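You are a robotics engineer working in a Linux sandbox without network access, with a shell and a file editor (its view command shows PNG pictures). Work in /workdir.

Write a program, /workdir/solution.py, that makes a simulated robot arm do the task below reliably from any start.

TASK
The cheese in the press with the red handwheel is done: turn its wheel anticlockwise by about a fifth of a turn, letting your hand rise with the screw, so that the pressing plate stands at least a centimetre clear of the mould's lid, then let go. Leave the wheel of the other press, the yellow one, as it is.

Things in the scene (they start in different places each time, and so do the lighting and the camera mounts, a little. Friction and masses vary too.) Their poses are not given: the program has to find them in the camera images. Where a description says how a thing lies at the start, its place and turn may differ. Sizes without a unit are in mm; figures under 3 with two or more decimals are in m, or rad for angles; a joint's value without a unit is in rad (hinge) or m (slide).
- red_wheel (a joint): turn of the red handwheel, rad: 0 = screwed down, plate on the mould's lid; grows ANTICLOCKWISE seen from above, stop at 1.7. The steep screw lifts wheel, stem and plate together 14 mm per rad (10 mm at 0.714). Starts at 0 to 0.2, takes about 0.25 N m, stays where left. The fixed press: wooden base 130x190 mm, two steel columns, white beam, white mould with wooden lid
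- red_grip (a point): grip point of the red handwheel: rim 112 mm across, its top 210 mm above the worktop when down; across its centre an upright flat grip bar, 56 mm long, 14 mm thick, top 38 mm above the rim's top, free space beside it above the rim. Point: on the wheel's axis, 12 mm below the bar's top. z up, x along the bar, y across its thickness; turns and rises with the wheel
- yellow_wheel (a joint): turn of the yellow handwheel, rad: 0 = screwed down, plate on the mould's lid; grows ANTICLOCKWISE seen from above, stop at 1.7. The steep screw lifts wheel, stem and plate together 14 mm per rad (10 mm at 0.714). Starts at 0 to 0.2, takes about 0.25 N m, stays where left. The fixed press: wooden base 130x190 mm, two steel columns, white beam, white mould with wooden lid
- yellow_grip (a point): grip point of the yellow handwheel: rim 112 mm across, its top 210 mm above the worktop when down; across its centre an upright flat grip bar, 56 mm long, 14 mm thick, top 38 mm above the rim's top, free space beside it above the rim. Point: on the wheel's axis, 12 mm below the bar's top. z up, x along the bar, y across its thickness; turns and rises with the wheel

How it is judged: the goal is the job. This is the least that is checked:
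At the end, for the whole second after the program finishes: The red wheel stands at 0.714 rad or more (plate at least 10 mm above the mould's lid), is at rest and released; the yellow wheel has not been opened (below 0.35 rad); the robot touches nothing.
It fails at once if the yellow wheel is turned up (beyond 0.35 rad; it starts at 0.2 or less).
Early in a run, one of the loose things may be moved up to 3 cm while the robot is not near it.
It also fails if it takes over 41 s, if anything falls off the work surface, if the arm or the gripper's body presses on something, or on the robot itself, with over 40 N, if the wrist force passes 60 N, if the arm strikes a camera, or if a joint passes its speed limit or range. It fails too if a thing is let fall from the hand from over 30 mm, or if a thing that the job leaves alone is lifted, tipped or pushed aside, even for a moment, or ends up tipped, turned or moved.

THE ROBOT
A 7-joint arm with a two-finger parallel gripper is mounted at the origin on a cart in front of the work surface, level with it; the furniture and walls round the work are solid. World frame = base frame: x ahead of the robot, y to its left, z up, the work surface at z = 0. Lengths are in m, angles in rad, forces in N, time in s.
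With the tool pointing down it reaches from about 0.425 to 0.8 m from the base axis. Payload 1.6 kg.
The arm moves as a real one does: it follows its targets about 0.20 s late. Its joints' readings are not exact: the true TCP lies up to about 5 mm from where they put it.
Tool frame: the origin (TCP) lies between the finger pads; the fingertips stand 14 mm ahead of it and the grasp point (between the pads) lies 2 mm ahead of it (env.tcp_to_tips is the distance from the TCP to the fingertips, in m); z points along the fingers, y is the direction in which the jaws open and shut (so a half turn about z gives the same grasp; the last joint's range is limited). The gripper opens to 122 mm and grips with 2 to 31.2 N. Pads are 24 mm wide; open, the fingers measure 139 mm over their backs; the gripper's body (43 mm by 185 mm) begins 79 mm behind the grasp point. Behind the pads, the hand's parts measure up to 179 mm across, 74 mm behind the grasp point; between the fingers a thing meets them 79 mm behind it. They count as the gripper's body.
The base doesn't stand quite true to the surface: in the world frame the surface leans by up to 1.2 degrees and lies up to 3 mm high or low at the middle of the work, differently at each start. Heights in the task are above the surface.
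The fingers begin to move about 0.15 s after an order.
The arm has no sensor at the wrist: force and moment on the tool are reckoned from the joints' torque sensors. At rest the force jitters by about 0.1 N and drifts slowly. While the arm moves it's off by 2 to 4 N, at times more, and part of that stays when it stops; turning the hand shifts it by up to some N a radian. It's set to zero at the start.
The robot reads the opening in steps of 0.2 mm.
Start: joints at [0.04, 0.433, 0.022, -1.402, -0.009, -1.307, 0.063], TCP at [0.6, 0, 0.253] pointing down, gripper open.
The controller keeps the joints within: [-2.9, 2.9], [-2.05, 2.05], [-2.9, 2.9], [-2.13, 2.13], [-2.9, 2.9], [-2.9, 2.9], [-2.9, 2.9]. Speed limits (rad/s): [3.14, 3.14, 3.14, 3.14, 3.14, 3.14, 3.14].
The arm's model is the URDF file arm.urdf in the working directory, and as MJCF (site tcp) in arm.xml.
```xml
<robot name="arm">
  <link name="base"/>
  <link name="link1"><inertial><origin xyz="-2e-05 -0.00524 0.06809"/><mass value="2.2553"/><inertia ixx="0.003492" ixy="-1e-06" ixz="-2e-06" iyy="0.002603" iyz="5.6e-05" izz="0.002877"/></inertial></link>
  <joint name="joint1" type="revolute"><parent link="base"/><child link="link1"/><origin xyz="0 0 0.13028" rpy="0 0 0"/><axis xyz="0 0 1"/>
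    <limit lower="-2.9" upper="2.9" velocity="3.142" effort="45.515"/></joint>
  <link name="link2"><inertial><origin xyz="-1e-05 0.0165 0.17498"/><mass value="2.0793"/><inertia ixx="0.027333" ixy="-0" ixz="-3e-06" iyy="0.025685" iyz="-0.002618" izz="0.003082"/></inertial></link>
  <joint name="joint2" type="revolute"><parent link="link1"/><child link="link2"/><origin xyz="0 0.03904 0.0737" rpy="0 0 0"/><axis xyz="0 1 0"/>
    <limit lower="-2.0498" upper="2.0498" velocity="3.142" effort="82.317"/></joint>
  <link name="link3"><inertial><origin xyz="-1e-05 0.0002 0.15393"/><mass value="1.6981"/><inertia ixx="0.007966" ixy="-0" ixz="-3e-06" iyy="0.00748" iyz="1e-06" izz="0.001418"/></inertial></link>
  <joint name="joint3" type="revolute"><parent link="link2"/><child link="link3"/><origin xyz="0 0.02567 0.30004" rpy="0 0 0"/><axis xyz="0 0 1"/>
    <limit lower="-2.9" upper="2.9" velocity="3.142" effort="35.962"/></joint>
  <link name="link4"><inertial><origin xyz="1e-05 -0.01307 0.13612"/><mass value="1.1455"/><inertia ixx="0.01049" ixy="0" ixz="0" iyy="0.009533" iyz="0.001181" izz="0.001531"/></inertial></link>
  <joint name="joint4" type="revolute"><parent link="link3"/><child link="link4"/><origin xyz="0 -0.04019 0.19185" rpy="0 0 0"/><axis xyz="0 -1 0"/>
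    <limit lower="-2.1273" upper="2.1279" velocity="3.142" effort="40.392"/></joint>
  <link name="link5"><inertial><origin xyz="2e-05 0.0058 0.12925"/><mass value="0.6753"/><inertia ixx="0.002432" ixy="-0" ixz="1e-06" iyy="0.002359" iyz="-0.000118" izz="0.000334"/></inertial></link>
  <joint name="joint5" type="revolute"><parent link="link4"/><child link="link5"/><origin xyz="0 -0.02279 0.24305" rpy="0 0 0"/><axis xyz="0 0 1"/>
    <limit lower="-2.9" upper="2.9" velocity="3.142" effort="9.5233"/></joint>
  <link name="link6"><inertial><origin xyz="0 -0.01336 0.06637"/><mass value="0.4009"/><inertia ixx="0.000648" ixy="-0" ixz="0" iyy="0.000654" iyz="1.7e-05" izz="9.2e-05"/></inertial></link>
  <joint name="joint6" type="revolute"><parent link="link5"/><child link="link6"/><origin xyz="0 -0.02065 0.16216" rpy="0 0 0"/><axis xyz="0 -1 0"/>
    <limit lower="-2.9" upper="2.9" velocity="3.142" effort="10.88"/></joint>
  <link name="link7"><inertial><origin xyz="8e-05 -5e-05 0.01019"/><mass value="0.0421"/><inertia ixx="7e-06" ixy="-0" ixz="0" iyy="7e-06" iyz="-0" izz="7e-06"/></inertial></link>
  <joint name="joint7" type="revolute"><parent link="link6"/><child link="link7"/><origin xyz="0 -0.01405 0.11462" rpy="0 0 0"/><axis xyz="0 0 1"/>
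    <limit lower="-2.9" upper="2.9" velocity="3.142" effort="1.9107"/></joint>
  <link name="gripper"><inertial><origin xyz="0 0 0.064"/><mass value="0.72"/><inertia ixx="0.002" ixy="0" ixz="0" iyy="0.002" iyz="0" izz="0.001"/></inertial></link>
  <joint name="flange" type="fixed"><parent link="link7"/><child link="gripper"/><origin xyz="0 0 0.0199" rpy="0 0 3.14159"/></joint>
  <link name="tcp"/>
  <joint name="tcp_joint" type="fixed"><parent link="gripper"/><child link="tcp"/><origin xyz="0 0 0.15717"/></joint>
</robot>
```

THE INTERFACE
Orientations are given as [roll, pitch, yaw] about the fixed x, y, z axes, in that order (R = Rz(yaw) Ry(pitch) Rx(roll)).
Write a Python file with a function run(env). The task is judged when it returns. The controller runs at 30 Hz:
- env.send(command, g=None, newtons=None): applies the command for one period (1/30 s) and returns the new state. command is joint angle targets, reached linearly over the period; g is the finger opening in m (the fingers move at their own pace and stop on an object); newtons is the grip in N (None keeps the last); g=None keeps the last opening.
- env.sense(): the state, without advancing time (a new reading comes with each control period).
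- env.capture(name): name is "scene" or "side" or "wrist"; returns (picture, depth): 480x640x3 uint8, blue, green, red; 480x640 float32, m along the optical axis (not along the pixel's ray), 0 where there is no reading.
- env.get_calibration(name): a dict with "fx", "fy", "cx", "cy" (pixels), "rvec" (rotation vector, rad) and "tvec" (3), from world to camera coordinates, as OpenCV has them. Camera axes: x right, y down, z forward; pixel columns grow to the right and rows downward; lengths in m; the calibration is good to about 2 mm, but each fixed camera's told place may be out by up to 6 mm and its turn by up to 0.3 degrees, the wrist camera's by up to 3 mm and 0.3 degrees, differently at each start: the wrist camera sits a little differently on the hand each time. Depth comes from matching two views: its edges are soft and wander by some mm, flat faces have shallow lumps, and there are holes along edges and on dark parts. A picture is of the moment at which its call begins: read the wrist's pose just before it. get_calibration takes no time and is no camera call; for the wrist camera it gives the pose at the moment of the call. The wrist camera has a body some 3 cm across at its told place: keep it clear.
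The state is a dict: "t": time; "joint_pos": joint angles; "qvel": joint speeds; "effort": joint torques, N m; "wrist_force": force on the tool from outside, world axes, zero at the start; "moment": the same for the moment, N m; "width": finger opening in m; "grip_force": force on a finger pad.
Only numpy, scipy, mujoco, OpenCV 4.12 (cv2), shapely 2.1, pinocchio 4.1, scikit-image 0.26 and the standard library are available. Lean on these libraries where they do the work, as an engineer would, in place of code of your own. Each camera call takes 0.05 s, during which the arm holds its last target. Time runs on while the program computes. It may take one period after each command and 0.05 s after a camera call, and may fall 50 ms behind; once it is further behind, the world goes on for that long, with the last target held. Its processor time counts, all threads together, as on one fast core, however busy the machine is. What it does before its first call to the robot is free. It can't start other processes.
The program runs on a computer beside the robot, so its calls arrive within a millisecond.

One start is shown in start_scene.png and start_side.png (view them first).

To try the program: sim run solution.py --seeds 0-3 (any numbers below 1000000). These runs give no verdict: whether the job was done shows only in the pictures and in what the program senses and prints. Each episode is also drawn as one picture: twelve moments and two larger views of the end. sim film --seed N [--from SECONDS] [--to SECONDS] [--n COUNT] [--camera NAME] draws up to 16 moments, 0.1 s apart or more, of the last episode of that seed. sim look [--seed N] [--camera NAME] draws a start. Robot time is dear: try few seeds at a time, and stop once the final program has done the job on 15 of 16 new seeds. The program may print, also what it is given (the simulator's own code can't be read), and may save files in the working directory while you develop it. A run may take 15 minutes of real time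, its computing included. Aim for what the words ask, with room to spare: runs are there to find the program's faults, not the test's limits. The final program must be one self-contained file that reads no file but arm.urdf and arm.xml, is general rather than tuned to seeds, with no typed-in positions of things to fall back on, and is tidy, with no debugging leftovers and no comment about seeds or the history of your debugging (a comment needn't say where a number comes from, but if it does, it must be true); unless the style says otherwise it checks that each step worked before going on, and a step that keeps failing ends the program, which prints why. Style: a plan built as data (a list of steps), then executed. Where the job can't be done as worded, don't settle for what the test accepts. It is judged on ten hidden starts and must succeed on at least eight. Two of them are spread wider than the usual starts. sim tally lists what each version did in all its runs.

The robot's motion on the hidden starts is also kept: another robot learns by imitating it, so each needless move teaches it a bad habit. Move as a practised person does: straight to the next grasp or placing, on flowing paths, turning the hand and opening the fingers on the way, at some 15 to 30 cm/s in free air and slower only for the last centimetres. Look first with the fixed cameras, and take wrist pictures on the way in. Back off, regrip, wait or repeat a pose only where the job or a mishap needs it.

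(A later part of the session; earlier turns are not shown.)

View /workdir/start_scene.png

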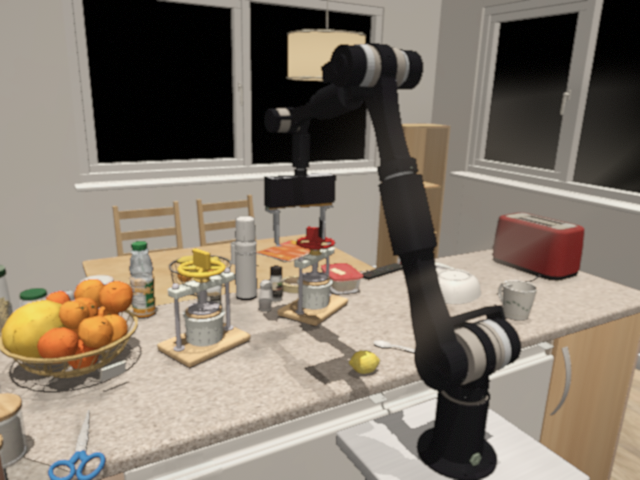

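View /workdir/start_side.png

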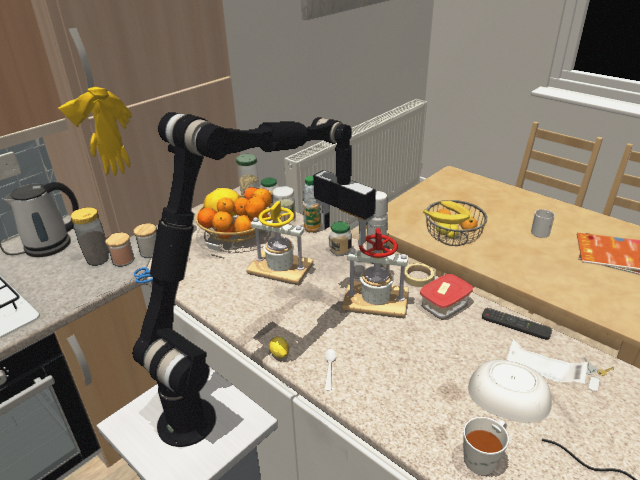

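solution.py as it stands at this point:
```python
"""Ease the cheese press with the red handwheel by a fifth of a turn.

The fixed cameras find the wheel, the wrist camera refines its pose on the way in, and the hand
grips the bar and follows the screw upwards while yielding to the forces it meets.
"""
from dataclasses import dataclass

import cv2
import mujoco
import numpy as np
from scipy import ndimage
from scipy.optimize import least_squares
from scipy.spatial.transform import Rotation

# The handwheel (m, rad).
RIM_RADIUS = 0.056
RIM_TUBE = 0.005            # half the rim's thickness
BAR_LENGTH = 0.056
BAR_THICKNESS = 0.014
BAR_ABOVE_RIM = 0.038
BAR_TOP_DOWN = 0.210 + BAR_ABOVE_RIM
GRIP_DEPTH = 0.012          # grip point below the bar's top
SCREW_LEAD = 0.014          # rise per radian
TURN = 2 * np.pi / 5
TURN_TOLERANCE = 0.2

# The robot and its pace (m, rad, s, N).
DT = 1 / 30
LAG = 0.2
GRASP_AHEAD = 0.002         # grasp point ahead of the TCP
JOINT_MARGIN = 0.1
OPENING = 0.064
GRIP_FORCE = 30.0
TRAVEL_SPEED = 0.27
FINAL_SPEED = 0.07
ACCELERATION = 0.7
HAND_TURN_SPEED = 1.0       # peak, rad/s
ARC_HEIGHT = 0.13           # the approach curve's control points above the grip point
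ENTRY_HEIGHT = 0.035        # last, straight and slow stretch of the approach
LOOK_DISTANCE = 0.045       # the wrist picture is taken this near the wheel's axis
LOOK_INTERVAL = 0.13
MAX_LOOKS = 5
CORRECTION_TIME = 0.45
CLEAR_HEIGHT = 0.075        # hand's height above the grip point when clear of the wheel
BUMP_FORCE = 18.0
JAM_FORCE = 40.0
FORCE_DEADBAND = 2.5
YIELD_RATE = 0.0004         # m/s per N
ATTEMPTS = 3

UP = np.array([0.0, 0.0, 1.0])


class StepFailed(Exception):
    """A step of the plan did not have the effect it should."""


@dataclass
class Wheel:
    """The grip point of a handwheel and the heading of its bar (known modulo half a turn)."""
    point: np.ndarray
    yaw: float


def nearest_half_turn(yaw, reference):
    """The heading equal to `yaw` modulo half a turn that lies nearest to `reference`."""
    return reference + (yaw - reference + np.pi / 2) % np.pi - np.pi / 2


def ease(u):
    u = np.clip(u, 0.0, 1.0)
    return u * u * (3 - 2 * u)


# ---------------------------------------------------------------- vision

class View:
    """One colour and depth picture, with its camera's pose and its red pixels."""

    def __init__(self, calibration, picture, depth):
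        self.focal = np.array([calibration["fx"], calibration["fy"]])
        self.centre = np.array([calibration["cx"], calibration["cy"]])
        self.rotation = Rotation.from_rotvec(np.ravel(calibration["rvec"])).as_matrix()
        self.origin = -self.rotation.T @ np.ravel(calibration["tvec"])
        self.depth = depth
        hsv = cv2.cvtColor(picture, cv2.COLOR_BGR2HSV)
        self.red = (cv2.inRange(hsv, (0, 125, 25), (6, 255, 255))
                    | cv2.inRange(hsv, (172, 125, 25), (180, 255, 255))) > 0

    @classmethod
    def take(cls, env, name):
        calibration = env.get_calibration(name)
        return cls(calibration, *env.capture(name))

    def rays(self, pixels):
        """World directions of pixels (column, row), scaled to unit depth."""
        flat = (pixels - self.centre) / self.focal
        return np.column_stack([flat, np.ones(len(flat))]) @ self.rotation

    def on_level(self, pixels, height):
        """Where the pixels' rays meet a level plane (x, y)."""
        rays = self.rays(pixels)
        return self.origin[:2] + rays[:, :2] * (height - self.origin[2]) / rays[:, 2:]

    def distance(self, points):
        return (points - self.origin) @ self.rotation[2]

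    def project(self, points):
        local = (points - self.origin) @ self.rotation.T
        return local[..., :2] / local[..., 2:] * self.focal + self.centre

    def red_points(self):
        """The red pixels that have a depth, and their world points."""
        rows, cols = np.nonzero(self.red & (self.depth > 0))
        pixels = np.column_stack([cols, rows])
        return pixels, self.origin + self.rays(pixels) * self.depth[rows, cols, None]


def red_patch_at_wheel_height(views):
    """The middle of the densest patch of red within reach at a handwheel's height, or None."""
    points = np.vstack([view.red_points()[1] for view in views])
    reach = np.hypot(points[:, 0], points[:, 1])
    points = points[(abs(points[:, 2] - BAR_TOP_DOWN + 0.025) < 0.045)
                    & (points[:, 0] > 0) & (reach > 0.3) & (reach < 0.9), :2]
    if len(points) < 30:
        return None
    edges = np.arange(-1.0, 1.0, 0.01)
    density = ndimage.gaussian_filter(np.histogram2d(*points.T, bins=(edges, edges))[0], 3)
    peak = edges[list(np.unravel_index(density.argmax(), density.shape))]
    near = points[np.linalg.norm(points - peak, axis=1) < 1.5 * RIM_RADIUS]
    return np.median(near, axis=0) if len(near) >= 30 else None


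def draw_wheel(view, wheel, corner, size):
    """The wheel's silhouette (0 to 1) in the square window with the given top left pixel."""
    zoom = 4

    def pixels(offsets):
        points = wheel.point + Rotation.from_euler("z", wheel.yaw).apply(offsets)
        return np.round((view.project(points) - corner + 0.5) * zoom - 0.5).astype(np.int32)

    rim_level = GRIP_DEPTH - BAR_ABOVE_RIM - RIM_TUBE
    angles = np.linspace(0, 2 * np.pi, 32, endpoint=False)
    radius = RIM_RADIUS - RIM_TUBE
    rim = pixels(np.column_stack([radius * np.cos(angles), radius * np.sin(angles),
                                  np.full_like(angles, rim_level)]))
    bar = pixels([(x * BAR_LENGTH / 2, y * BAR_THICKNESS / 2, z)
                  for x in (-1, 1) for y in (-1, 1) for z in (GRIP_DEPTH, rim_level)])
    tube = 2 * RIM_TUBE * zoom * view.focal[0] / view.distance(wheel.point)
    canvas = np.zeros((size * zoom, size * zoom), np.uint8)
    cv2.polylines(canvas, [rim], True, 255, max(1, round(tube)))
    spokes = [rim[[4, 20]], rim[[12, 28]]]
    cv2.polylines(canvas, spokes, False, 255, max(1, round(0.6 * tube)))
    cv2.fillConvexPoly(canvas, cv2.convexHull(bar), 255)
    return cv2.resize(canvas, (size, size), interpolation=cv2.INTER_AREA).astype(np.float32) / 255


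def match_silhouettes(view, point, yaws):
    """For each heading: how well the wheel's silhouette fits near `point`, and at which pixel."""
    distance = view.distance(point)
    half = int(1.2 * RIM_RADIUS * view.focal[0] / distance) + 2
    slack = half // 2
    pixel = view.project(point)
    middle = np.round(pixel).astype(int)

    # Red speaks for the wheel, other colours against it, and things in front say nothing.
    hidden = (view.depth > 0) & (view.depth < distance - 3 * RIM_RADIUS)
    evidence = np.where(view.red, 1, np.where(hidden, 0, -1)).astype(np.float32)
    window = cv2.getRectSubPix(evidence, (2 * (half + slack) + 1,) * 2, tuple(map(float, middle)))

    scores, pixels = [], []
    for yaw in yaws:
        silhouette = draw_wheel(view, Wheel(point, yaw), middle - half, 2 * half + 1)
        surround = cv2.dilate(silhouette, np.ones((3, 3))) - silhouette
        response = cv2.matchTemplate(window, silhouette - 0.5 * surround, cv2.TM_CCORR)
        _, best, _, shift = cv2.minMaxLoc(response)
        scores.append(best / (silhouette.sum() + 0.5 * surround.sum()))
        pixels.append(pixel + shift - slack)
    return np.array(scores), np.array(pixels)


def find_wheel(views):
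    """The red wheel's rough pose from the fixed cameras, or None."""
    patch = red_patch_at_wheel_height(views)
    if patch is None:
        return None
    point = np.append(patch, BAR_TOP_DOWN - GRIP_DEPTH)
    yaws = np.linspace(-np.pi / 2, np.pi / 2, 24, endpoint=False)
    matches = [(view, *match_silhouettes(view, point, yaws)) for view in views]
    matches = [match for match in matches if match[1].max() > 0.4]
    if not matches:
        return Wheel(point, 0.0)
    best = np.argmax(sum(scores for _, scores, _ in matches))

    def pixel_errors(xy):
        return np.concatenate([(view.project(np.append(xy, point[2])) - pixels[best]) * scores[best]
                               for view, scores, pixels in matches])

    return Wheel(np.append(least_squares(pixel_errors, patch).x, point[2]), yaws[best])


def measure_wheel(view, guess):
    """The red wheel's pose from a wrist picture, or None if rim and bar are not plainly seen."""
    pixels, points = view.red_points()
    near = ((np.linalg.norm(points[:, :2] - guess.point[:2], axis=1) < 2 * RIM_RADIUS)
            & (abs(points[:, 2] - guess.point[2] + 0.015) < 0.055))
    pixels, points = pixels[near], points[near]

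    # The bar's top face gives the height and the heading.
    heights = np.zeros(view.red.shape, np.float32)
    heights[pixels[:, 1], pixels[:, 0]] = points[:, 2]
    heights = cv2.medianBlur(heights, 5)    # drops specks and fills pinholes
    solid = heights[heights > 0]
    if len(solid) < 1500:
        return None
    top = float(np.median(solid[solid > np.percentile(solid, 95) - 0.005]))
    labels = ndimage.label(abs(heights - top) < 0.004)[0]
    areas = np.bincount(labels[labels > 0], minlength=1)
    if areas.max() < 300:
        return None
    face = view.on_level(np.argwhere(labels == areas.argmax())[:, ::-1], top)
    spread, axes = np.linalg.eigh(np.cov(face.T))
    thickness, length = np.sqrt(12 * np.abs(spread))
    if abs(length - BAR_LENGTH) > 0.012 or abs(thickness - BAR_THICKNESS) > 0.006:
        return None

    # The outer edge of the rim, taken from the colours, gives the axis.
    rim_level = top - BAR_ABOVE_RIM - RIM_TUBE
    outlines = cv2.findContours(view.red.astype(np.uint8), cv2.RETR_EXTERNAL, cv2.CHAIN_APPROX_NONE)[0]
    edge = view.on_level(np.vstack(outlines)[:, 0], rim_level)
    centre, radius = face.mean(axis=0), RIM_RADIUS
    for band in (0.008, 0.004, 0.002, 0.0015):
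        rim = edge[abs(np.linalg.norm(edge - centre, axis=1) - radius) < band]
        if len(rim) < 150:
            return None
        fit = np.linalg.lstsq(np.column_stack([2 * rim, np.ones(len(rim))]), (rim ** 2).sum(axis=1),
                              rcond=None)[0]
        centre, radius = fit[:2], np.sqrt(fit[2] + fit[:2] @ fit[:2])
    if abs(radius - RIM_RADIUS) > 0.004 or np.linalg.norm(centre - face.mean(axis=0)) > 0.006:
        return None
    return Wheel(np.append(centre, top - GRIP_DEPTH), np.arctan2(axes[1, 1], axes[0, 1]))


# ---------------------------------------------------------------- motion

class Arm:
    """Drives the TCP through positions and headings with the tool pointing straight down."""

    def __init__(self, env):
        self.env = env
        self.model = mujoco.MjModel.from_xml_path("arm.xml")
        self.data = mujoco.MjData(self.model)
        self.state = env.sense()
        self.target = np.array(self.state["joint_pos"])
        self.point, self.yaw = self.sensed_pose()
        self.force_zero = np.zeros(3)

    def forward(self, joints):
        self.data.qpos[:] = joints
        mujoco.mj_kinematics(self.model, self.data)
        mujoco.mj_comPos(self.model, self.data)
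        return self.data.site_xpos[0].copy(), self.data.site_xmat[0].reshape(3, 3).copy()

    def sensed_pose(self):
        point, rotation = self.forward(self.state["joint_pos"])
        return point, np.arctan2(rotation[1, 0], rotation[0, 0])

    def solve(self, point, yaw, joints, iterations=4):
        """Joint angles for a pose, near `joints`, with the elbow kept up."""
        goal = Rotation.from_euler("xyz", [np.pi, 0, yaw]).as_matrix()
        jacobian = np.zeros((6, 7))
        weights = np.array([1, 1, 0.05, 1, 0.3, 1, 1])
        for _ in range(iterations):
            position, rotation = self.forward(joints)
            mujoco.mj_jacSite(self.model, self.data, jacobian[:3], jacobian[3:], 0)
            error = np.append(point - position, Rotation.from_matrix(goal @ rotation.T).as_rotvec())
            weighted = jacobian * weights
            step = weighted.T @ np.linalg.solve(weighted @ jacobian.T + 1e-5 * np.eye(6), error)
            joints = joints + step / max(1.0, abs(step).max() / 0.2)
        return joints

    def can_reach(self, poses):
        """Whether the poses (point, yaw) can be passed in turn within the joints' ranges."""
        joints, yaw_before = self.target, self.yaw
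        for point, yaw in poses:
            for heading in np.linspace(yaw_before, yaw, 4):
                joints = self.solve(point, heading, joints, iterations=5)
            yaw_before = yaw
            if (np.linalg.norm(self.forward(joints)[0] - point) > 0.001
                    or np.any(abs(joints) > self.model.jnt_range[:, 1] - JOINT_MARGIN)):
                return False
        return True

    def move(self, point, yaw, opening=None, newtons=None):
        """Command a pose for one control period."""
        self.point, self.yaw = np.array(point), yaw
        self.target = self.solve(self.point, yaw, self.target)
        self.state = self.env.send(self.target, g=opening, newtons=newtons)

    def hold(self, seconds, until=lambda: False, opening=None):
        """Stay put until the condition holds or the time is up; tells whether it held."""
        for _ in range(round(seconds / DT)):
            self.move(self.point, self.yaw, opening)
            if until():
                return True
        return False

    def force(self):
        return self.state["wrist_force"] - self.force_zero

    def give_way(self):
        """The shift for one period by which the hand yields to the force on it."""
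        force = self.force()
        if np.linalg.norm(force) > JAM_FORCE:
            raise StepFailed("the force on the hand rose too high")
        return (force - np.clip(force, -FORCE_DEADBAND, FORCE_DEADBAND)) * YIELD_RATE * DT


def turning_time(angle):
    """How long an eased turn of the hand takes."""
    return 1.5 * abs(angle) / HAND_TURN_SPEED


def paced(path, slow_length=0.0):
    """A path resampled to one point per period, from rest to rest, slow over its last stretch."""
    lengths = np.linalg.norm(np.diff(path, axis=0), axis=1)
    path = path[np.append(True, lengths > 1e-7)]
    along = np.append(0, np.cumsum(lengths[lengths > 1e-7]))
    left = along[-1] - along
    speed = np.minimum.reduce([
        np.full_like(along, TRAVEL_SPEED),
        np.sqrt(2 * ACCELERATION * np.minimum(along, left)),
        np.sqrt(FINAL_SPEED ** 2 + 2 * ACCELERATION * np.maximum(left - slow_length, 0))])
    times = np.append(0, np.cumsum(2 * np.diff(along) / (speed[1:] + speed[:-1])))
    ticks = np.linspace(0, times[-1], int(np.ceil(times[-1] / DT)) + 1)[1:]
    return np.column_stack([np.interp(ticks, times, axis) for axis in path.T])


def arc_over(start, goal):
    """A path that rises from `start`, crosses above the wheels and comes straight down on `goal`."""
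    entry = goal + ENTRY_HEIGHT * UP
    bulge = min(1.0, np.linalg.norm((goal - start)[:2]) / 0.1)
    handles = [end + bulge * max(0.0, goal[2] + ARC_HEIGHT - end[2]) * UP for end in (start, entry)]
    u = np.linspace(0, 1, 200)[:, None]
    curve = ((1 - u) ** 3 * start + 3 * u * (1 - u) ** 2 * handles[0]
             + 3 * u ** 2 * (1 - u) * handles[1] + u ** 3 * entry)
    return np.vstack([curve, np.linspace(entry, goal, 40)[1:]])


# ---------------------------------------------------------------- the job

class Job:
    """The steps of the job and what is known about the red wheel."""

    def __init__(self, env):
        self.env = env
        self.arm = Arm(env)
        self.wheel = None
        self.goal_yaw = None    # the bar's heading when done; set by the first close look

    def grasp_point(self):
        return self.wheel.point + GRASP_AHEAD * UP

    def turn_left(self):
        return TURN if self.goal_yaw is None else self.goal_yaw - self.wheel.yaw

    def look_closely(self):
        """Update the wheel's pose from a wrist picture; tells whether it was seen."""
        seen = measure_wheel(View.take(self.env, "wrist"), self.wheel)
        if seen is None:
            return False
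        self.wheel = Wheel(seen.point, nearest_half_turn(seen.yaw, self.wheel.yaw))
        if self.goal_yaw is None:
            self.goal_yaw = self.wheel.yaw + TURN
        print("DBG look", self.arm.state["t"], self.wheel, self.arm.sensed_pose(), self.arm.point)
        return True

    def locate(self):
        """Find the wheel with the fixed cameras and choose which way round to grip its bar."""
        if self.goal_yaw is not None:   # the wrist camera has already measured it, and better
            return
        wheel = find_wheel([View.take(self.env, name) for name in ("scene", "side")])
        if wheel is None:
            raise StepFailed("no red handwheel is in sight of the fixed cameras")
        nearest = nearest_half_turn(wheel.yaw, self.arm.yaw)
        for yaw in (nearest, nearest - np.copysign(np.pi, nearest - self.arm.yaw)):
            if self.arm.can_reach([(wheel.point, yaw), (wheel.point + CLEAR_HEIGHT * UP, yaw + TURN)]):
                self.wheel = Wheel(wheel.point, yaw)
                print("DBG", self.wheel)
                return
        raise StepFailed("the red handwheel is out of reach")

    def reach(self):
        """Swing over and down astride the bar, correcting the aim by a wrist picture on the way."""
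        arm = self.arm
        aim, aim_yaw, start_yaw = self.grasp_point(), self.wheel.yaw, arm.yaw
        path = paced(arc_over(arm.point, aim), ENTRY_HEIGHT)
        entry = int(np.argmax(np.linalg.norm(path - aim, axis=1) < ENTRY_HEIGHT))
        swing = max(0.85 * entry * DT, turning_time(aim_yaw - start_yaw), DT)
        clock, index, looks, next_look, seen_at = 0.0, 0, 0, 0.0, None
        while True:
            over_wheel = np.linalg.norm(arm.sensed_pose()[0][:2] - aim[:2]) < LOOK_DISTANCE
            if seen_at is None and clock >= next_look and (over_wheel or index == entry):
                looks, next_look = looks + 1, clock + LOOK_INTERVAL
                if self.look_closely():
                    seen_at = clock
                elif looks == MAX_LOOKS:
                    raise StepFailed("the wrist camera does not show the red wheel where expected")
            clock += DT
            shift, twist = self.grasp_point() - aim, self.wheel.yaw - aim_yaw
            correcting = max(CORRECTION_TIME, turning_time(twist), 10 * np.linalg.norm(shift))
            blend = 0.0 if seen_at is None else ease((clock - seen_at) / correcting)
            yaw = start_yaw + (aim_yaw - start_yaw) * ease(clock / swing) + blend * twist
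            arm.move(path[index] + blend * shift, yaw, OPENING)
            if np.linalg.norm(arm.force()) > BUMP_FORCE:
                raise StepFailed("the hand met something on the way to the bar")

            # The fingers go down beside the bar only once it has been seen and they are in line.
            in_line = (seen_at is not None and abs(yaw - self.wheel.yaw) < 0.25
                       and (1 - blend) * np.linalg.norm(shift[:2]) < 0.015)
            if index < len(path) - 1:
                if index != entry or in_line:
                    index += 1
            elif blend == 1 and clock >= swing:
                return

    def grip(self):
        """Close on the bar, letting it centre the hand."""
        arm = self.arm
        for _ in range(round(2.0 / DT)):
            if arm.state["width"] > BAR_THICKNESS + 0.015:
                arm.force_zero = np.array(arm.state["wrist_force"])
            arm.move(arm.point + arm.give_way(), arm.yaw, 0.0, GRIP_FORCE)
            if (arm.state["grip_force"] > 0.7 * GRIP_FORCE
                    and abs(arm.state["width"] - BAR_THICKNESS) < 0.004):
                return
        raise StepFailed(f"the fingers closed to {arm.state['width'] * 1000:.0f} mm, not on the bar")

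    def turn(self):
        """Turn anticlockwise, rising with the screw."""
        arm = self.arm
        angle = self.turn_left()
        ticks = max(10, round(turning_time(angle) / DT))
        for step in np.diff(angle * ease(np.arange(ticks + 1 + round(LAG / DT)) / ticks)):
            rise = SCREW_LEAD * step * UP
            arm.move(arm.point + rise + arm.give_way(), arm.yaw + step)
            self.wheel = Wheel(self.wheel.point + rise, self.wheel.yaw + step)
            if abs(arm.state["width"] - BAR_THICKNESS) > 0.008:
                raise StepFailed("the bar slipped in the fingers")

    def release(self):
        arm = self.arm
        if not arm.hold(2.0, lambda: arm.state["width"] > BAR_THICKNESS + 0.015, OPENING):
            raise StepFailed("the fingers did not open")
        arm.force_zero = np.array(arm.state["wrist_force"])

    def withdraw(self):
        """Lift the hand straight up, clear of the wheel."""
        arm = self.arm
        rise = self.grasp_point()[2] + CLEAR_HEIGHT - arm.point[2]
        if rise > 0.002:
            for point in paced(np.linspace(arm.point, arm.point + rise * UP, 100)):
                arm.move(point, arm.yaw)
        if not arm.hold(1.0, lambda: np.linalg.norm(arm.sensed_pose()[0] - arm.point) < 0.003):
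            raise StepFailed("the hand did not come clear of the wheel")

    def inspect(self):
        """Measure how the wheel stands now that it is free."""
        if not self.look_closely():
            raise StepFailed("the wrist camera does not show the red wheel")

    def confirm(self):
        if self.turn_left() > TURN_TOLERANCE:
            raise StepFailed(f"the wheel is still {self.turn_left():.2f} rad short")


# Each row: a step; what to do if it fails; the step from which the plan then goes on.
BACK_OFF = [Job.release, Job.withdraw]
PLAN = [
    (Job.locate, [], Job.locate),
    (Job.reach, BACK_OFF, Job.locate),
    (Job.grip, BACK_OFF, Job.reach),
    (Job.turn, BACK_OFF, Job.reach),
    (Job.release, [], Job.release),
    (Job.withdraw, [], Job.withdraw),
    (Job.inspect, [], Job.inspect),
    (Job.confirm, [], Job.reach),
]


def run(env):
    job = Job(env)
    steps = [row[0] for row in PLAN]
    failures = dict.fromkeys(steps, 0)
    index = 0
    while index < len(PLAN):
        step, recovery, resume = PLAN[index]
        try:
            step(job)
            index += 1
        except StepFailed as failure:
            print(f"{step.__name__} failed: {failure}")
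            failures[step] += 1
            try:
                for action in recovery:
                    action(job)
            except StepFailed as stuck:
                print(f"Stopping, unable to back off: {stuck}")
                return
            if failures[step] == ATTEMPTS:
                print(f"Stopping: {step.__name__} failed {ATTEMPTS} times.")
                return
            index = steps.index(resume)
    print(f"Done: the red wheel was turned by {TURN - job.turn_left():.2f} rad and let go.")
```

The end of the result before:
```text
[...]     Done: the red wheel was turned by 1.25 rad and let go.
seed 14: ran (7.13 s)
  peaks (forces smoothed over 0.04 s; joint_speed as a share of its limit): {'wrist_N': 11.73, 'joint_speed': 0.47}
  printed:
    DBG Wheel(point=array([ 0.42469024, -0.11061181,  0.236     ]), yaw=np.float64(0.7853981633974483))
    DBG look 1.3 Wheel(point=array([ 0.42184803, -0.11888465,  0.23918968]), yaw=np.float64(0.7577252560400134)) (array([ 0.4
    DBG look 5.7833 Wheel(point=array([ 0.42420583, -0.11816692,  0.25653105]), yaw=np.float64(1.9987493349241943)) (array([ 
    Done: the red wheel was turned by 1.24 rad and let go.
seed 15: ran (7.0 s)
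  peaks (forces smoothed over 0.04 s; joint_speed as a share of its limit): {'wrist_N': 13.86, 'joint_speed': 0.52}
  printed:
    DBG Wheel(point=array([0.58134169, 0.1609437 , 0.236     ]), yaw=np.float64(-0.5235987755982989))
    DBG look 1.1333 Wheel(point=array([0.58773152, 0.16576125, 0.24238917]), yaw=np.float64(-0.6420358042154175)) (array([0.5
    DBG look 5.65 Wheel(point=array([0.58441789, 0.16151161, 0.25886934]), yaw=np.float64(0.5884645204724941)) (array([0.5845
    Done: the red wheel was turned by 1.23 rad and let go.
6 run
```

```bash
cd /workdir; cat > dev/reach.py <<'E'
import sys;sys.path.insert(0,'.')
from solution import *
class E:
    def sense(s): return {'joint_pos':np.array([0.04,0.433,0.022,-1.402,-0.009,-1.307,0.063])}
for r in (.34,.36,.38,.40,.42,.5,.7,.78,.82):
  out=[]
  for a in (-.8,.3,.8):
    for y in (-1.2,0,1.0):
      A=Arm(E());p=np.array([r*np.cos(a),r*np.sin(a),.236]);ok=A.can_reach([(p,y),(p+.075*UP,y+TURN)])
      q=A.target;Q=[];P=paced(arc_over(A.point,p),.035)
      for i,x in enumerate(P): q=A.solve(x,y*ease(i/len(P)),q);Q.append(q)
      Q=np.array(Q);out.append('%d/%.2f/%.1f'%(ok,abs(Q[:,3]).max(),abs(np.diff(Q,axis=0)).max()*30))
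  print(r,*out)
E
python3 dev/reach.py; sim film --seed 14 --camera side --n 12 --to 6.5
```

```text
0.34 0/2.06/0.6 0/2.06/0.6 0/2.06/1.2 0/2.06/1.2 0/2.06/0.7 0/2.06/0.7 0/2.06/1.3 0/2.07/0.7 0/2.07/0.7
0.36 1/2.02/0.6 1/2.02/0.6 0/2.02/1.2 1/2.02/1.2 1/2.02/0.7 1/2.02/0.7 1/2.03/1.3 1/2.03/0.7 1/2.03/0.6
0.38 1/1.98/0.6 1/1.98/0.6 0/1.98/1.1 1/1.98/1.3 1/1.98/0.7 1/1.98/0.7 1/1.98/1.3 1/1.98/0.6 1/1.99/0.6
0.4 1/1.93/0.6 1/1.93/0.6 0/1.94/1.2 1/1.94/1.3 1/1.94/0.7 1/1.94/0.7 1/1.94/1.3 1/1.94/0.6 1/1.94/0.6
0.42 1/1.89/0.6 1/1.89/0.6 0/1.89/1.1 1/1.89/1.3 1/1.90/0.7 1/1.90/0.7 1/1.90/1.3 1/1.90/0.6 1/1.90/0.6
0.5 1/1.70/0.5 1/1.70/0.5 0/1.70/1.1 1/1.70/1.4 1/1.71/0.6 1/1.71/0.7 1/1.71/1.2 1/1.71/0.5 1/1.71/0.5
0.7 1/1.40/0.4 1/1.40/0.5 0/1.40/0.9 1/1.40/1.2 1/1.40/0.6 1/1.40/0.7 1/1.40/1.0 1/1.40/0.5 1/1.40/0.4
0.78 1/1.40/0.6 1/1.40/0.6 0/1.40/0.9 1/1.40/1.1 1/1.40/0.8 1/1.40/0.8 1/1.40/0.9 1/1.40/0.6 1/1.40/0.6
0.82 0/1.40/2.2 0/1.40/3.0 0/1.40/3.2 0/1.40/3.1 0/1.40/5.0 0/1.40/3.1 0/1.40/3.2 0/1.40/2.3 0/1.40/3.2
picture: /workdir/pics/part_0_14.png
```

View /workdir/pics/part_0_14.png

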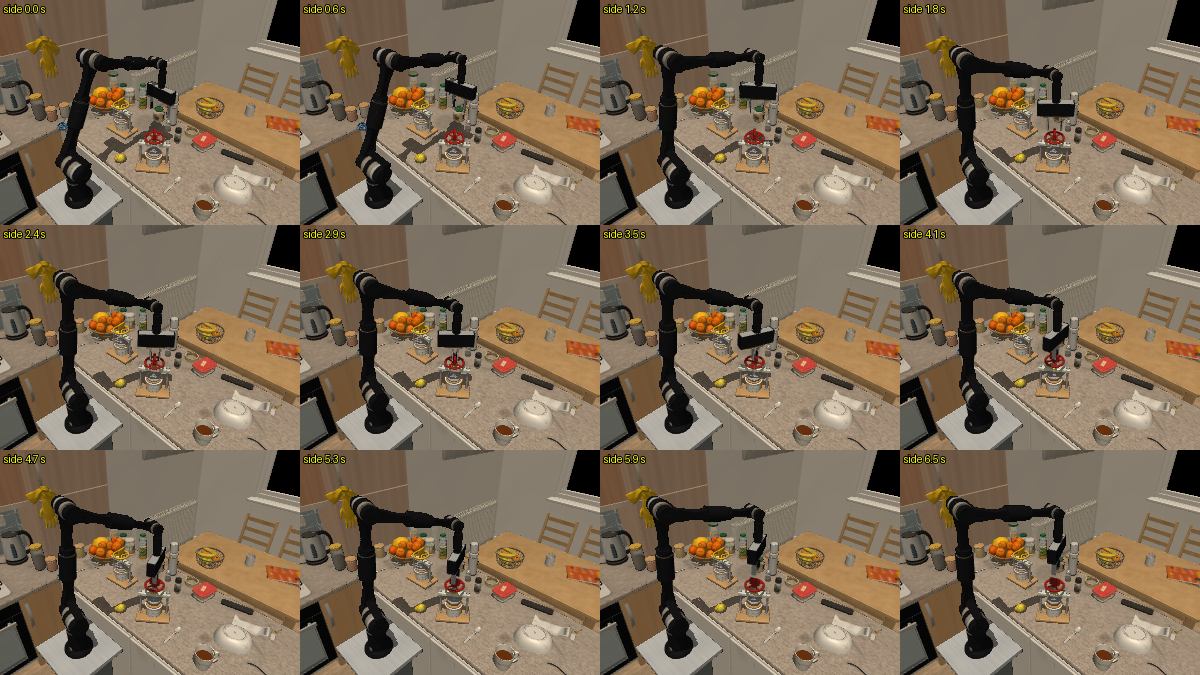

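```bash
cd /workdir; python3 - <<'E'
s=''.join(l for l in open('solution.py') if 'DBG' not in l)
s=s.replace("""            joints = joints + step / max(1.0, abs(step).max() / 0.2)
""","""            joints = np.clip(joints + step / max(1.0, abs(step).max() / 0.2), -self.limits, self.limits)
""")
s=s.replace("""        self.state = env.sense()
""","""        self.limits = self.model.jnt_range[:, 1] - JOINT_MARGIN / 2
        self.state = env.sense()
""")
s=s.replace("near `joints`, with the elbow kept up.","near `joints`, sparing the two arm-roll joints.")
s=s.replace("""        self.goal_yaw = None    # the bar's heading when done; set by the first close look
""","""        self.first_seen = None  # the wheel as the wrist camera first measured it
""")
s=s.replace("return TURN if self.goal_yaw is None else self.goal_yaw - self.wheel.yaw","return TURN - self.turned()")
s=s.replace("""    def turn_left(self):
        return TURN - self.turned()""","""    def turned(self):
        return self.wheel.yaw - self.first_seen.yaw""")
s=s.replace("""        if self.goal_yaw is None:
            self.goal_yaw = self.wheel.yaw + TURN
""","""        if self.first_seen is None:
            self.first_seen = self.wheel
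""")
s=s.replace("if self.goal_yaw is not None:   #","if self.first_seen is not None:     #")
s=s.replace("angle = self.turn_left()","angle = TURN - self.turned()")
s=s.replace('''        if self.turn_left() > TURN_TOLERANCE:
            raise StepFailed(f"the wheel is still {self.turn_left():.2f} rad short")''','''        """Check that the measured turn is the one asked for."""
        if self.turned() < TURN - TURN_TOLERANCE:
            raise StepFailed(f"the wheel has turned only {self.turned():.2f} rad")''')
s=s.replace('''    print(f"Done: the red wheel was turned by {TURN - job.turn_left():.2f} rad and let go.")''','''    rise = job.wheel.point[2] - job.first_seen.point[2]
    print(f"Done: the red wheel turned by {job.turned():.2f} rad, rose {rise * 1000:.1f} mm and was let go.")''')
s=s.replace("    def release(self):\n",'    def release(self):\n        """Open the fingers until they are clear of the bar."""\n')
open('solution.py','w').write(s)
E
grep -n "goal_yaw\|turn_left" solution.py; cp solution.py dev/f.py; cat >> dev/f.py <<'E'

_fw=find_wheel
def find_wheel(v):
    w=_fw(v);return Wheel(w.point+[.025,-.02,0],w.yaw+.6)
_t=Job.turn;_n=[0]
def turn(self):
    global TURN
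    _n[0]+=1
    if _n[0]==1:
        T=TURN;TURN=.5;_t(self);TURN=T
    else:_t(self)
PLAN[3]=(turn,)+PLAN[3][1:]
E
sim run dev/f.py --seeds 16; sim run solution.py --seeds 100-107 | grep -v drawn
```

```text
seed 16: ran (10.63 s)
  peaks (forces smoothed over 0.04 s; joint_speed as a share of its limit): {'wrist_N': 10.67, 'joint_speed': 0.55}
  printed:
    confirm failed: the wheel has turned only 0.49 rad
    Done: the red wheel turned by 1.23 rad, rose 17.5 mm and was let go.
seed 16 drawn, picture: /workdir/pics/film_20_16.png
1 run
seed 100: ran (7.05 s)
  peaks (forces smoothed over 0.04 s; joint_speed as a share of its limit): {'wrist_N': 11.52, 'joint_speed': 0.49}
  printed:
    Done: the red wheel turned by 1.23 rad, rose 17.3 mm and was let go.
seed 101: ran (7.23 s)
  peaks (forces smoothed over 0.04 s; joint_speed as a share of its limit): {'wrist_N': 12.13, 'joint_speed': 0.47}
  printed:
    Done: the red wheel turned by 1.26 rad, rose 17.7 mm and was let go.
seed 102: ran (7.43 s)
  peaks (forces smoothed over 0.04 s; joint_speed as a share of its limit): {'wrist_N': 10.88, 'joint_speed': 0.5}
  printed:
    Done: the red wheel turned by 1.24 rad, rose 17.4 mm and was let go.
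seed 103: ran (7.07 s)
  peaks (forces smoothed over 0.04 s; joint_speed as a share of its limit): {'wrist_N': 11.19, 'joint_speed': 0.48}
  printed:
    Done: the red wheel turned by 1.24 rad, rose 17.5 mm and was let go.
seed 104: ran (7.47 s)
  peaks (forces smoothed over 0.04 s; joint_speed as a share of its limit): {'wrist_N': 12.54, 'joint_speed': 0.51}
  printed:
    Done: the red wheel turned by 1.25 rad, rose 17.7 mm and was let go.
seed 105: ran (7.53 s)
  peaks (forces smoothed over 0.04 s; joint_speed as a share of its limit): {'wrist_N': 10.94, 'joint_speed': 0.42}
  printed:
    Done: the red wheel turned by 1.22 rad, rose 17.7 mm and was let go.
seed 106: ran (7.6 s)
  peaks (forces smoothed over 0.04 s; joint_speed as a share of its limit): {'wrist_N': 11.41, 'joint_speed': 0.46}
  printed:
    Done: the red wheel turned by 1.25 rad, rose 17.5 mm and was let go.
seed 107: ran (7.0 s)
  peaks (forces smoothed over 0.04 s; joint_speed as a share of its limit): {'wrist_N': 10.93, 'joint_speed': 0.51}
  printed:
    Done: the red wheel turned by 1.25 rad, rose 17.6 mm and was let go.
8 run
```

```bash
cd /workdir; sim run solution.py --seeds 108-115 | grep -v drawn; sim tally; python3 - <<'E'
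import cv2,glob,numpy as np
ims=[cv2.resize(cv2.imread(sorted(glob.glob(f'pics/film_*_{s}.png'))[-1])[675:],None,fx=.55,fy=.55) for s in range(100,116)]
ims+=[ims[0]*0]*2
cv2.imwrite('dev/a.png',np.vstack([np.hstack(ims[i:i+3]) for i in range(0,18,3)]))
E
sed -n 1,55p solution.py; awk 'length>110' solution.py
```

View /workdir/dev/a.png

```text
seed 108: ran (7.17 s)
  peaks (forces smoothed over 0.04 s; joint_speed as a share of its limit): {'wrist_N': 10.39, 'joint_speed': 0.45}
  printed:
    Done: the red wheel turned by 1.24 rad, rose 17.0 mm and was let go.
seed 109: ran (7.13 s)
  peaks (forces smoothed over 0.04 s; joint_speed as a share of its limit): {'wrist_N': 15.44, 'joint_speed': 0.44}
  printed:
    Done: the red wheel turned by 1.24 rad, rose 16.9 mm and was let go.
seed 110: ran (7.3 s)
  peaks (forces smoothed over 0.04 s; joint_speed as a share of its limit): {'wrist_N': 10.93, 'joint_speed': 0.39}
  printed:
    Done: the red wheel turned by 1.25 rad, rose 17.4 mm and was let go.
seed 111: ran (7.52 s)
  peaks (forces smoothed over 0.04 s; joint_speed as a share of its limit): {'wrist_N': 10.01, 'joint_speed': 0.51}
  printed:
    Done: the red wheel turned by 1.24 rad, rose 17.2 mm and was let go.
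seed 112: ran (7.37 s)
  peaks (forces smoothed over 0.04 s; joint_speed as a share of its limit): {'wrist_N': 12.06, 'joint_speed': 0.47}
  printed:
    Done: the red wheel turned by 1.26 rad, rose 17.5 mm and was let go.
seed 113: ran (7.2 s)
  peaks (forces smoothed over 0.04 s; joint_speed as a share of its limit): {'wrist_N': 11.41, 'joint_speed': 0.48}
  printed:
    Done: the red wheel turned by 1.25 rad, rose 17.6 mm and was let go.
seed 114: ran (7.47 s)
  peaks (forces smoothed over 0.04 s; joint_speed as a share of its limit): {'wrist_N': 10.35, 'joint_speed': 0.42}
  printed:
    Done: the red wheel turned by 1.25 rad, rose 17.5 mm and was let go.
seed 115: ran (7.5 s)
  peaks (forces smoothed over 0.04 s; joint_speed as a share of its limit): {'wrist_N': 11.83, 'joint_speed': 0.46}
  printed:
    Done: the red wheel turned by 1.25 rad, rose 17.7 mm and was let go.
8 run
version 1, dev/grab.py: 3 runs, on seeds 0-2; peak wrist force 1 N, highest fall 0 mm, largest shift of a thing to be left alone 0 mm
version 2, dev/grab2.py: 3 runs, on seeds 1,4-5; peak wrist force 2 N, highest fall 0 mm, largest shift of a thing to be left alone 0 mm
version 3, dev/t.py: 2 runs, on seeds 0-1; peak wrist force 11 N, highest fall 0 mm, largest shift of a thing to be left alone 0 mm
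version 4, dev/t.py: 4 runs, on seeds 5,8-10; peak wrist force 14 N, highest fall 0 mm, largest shift of a thing to be left alone 0 mm
version 5, dev/t.py: 1 runs, on seeds 9; peak wrist force 14 N, highest fall 0 mm, largest shift of a thing to be left alone 0 mm
version 6, dev/t.py: 6 runs, on seeds 9,11-15; peak wrist force 14 N, highest fall 0 mm, largest shift of a thing to be left alone 0 mm
version 7, dev/f.py: 1 runs, on seeds 16; peak wrist force 11 N, highest fall 0 mm, largest shift of a thing to be left alone 0 mm
version 8, solution.py as it stands: 16 runs, on seeds 100-115; peak wrist force 15 N, highest fall 0 mm, largest shift of a thing to be left alone 0 mm
"""Ease the cheese press with the red handwheel by a fifth of a turn.

The fixed cameras find the wheel, the wrist camera refines its pose on the way in, and the hand
grips the bar and follows the screw upwards while yielding to the forces it meets.
"""
from dataclasses import dataclass

import cv2
import mujoco
import numpy as np
from scipy import ndimage
from scipy.optimize import least_squares
from scipy.spatial.transform import Rotation

# The handwheel (m, rad).
RIM_RADIUS = 0.056
RIM_TUBE = 0.005            # half the rim's thickness
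BAR_LENGTH = 0.056
BAR_THICKNESS = 0.014
BAR_ABOVE_RIM = 0.038
BAR_TOP_DOWN = 0.210 + BAR_ABOVE_RIM
GRIP_DEPTH = 0.012          # grip point below the bar's top
SCREW_LEAD = 0.014          # rise per radian
TURN = 2 * np.pi / 5
TURN_TOLERANCE = 0.2

# The robot and its pace (m, rad, s, N).
DT = 1 / 30
LAG = 0.2
GRASP_AHEAD = 0.002         # grasp point ahead of the TCP
JOINT_MARGIN = 0.1
OPENING = 0.064
GRIP_FORCE = 30.0
TRAVEL_SPEED = 0.27
FINAL_SPEED = 0.07
ACCELERATION = 0.7
HAND_TURN_SPEED = 1.0       # peak, rad/s
ARC_HEIGHT = 0.13           # the approach curve's control points above the grip point
ENTRY_HEIGHT = 0.035        # last, straight and slow stretch of the approach
LOOK_DISTANCE = 0.045       # the wrist picture is taken this near the wheel's axis
LOOK_INTERVAL = 0.13
MAX_LOOKS = 5
CORRECTION_TIME = 0.45
CLEAR_HEIGHT = 0.075        # hand's height above the grip point when clear of the wheel
BUMP_FORCE = 18.0
JAM_FORCE = 40.0
FORCE_DEADBAND = 2.5
YIELD_RATE = 0.0004         # m/s per N
ATTEMPTS = 3

UP = np.array([0.0, 0.0, 1.0])


class StepFailed(Exception):
    """A step of the plan did not have the effect it should."""
```

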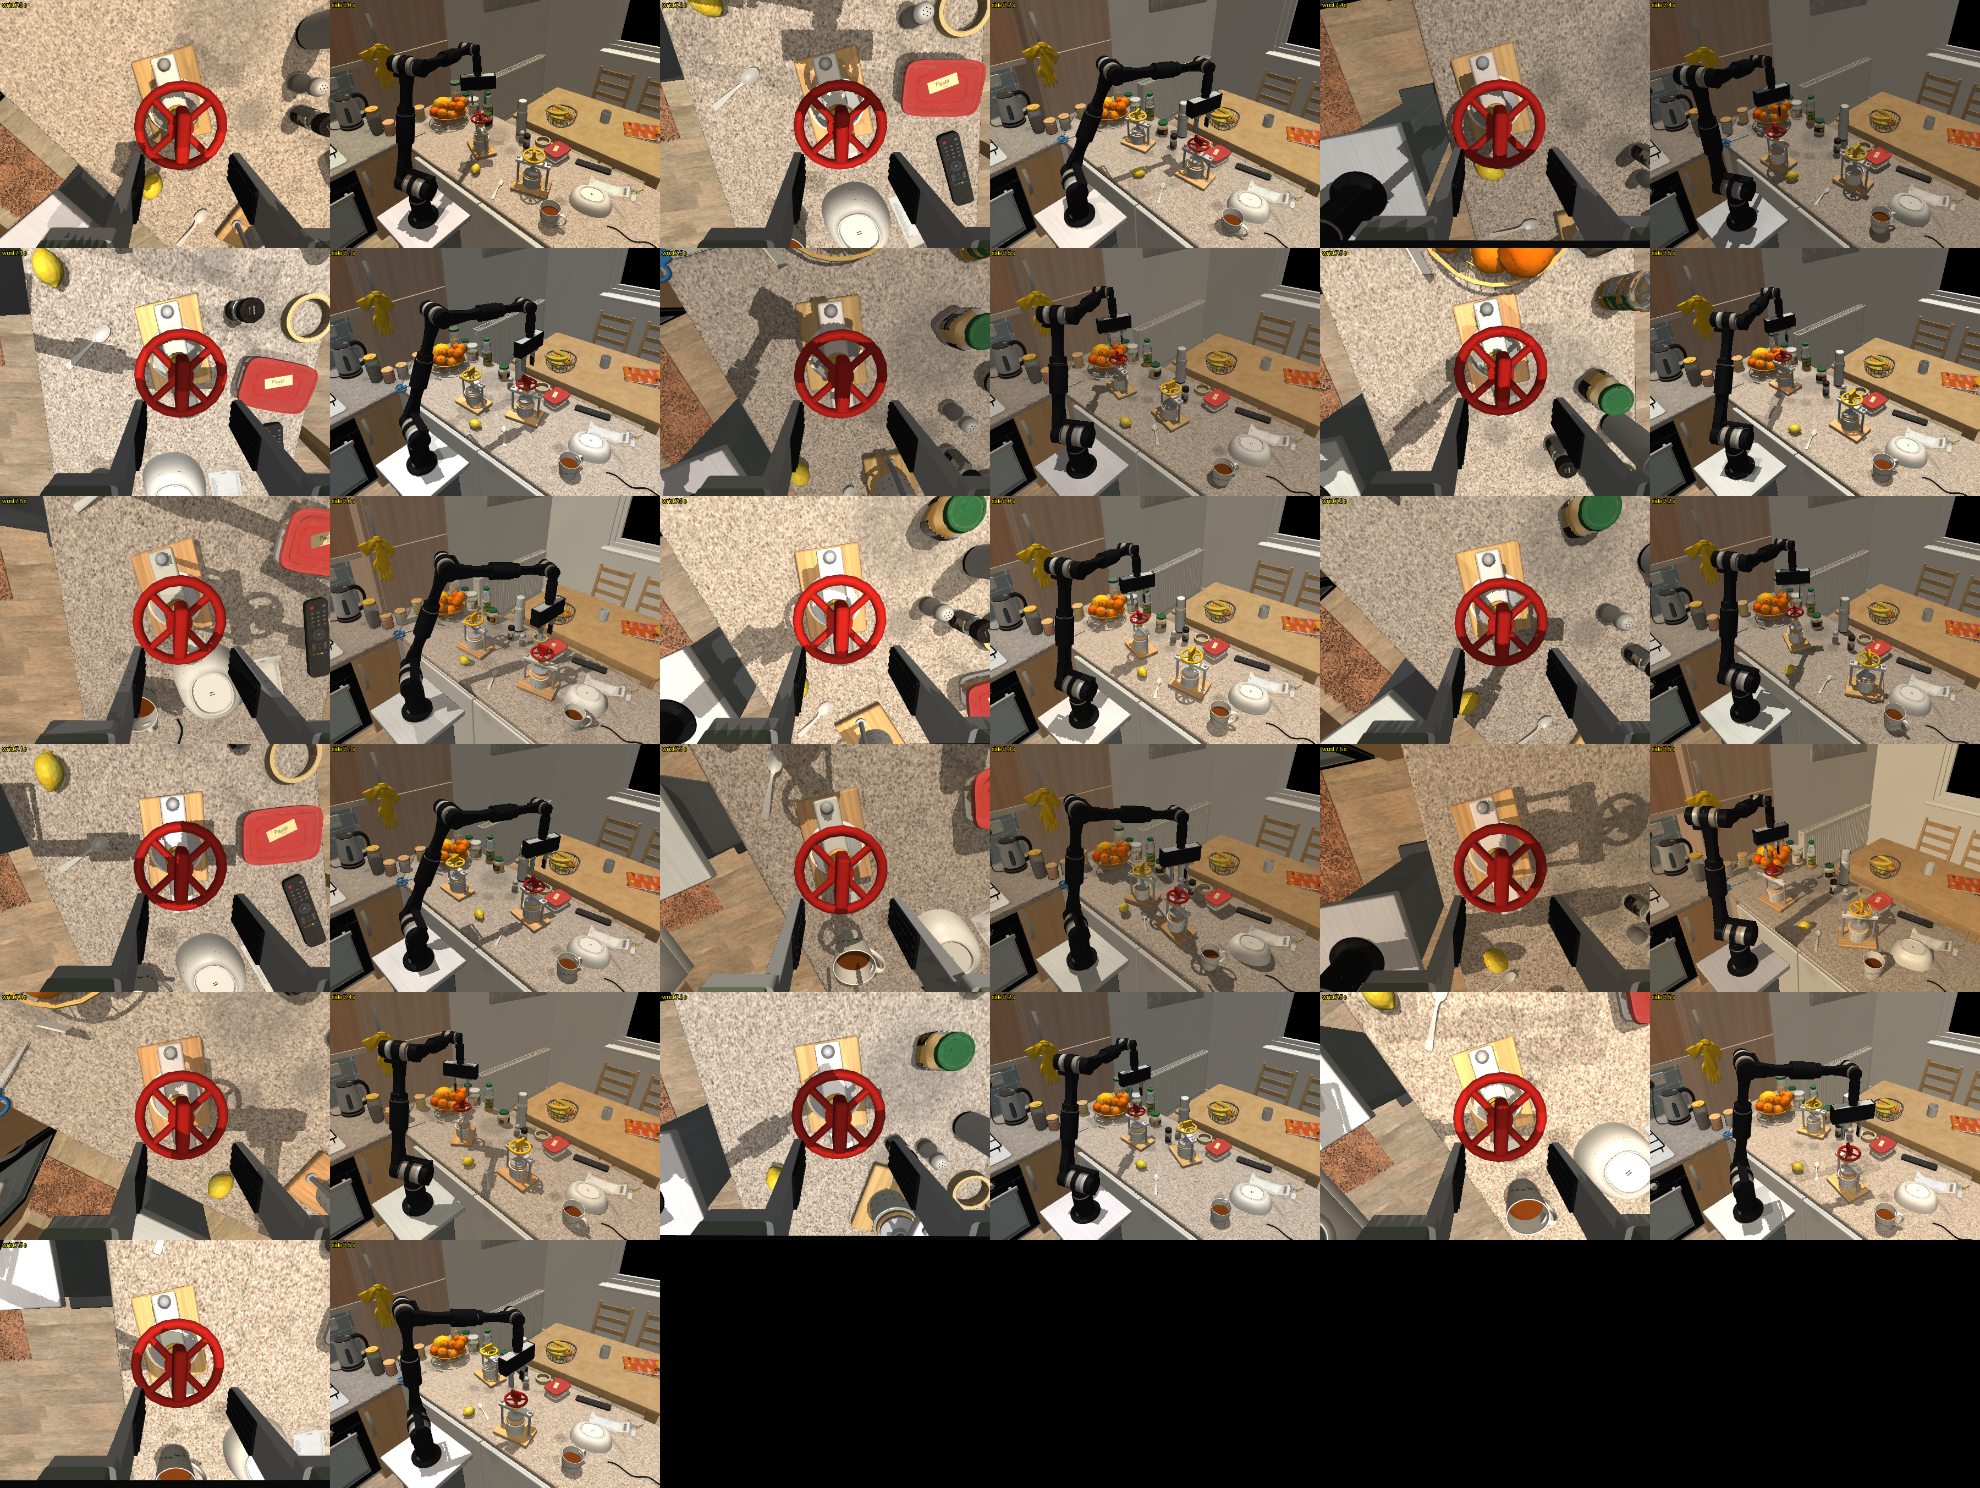

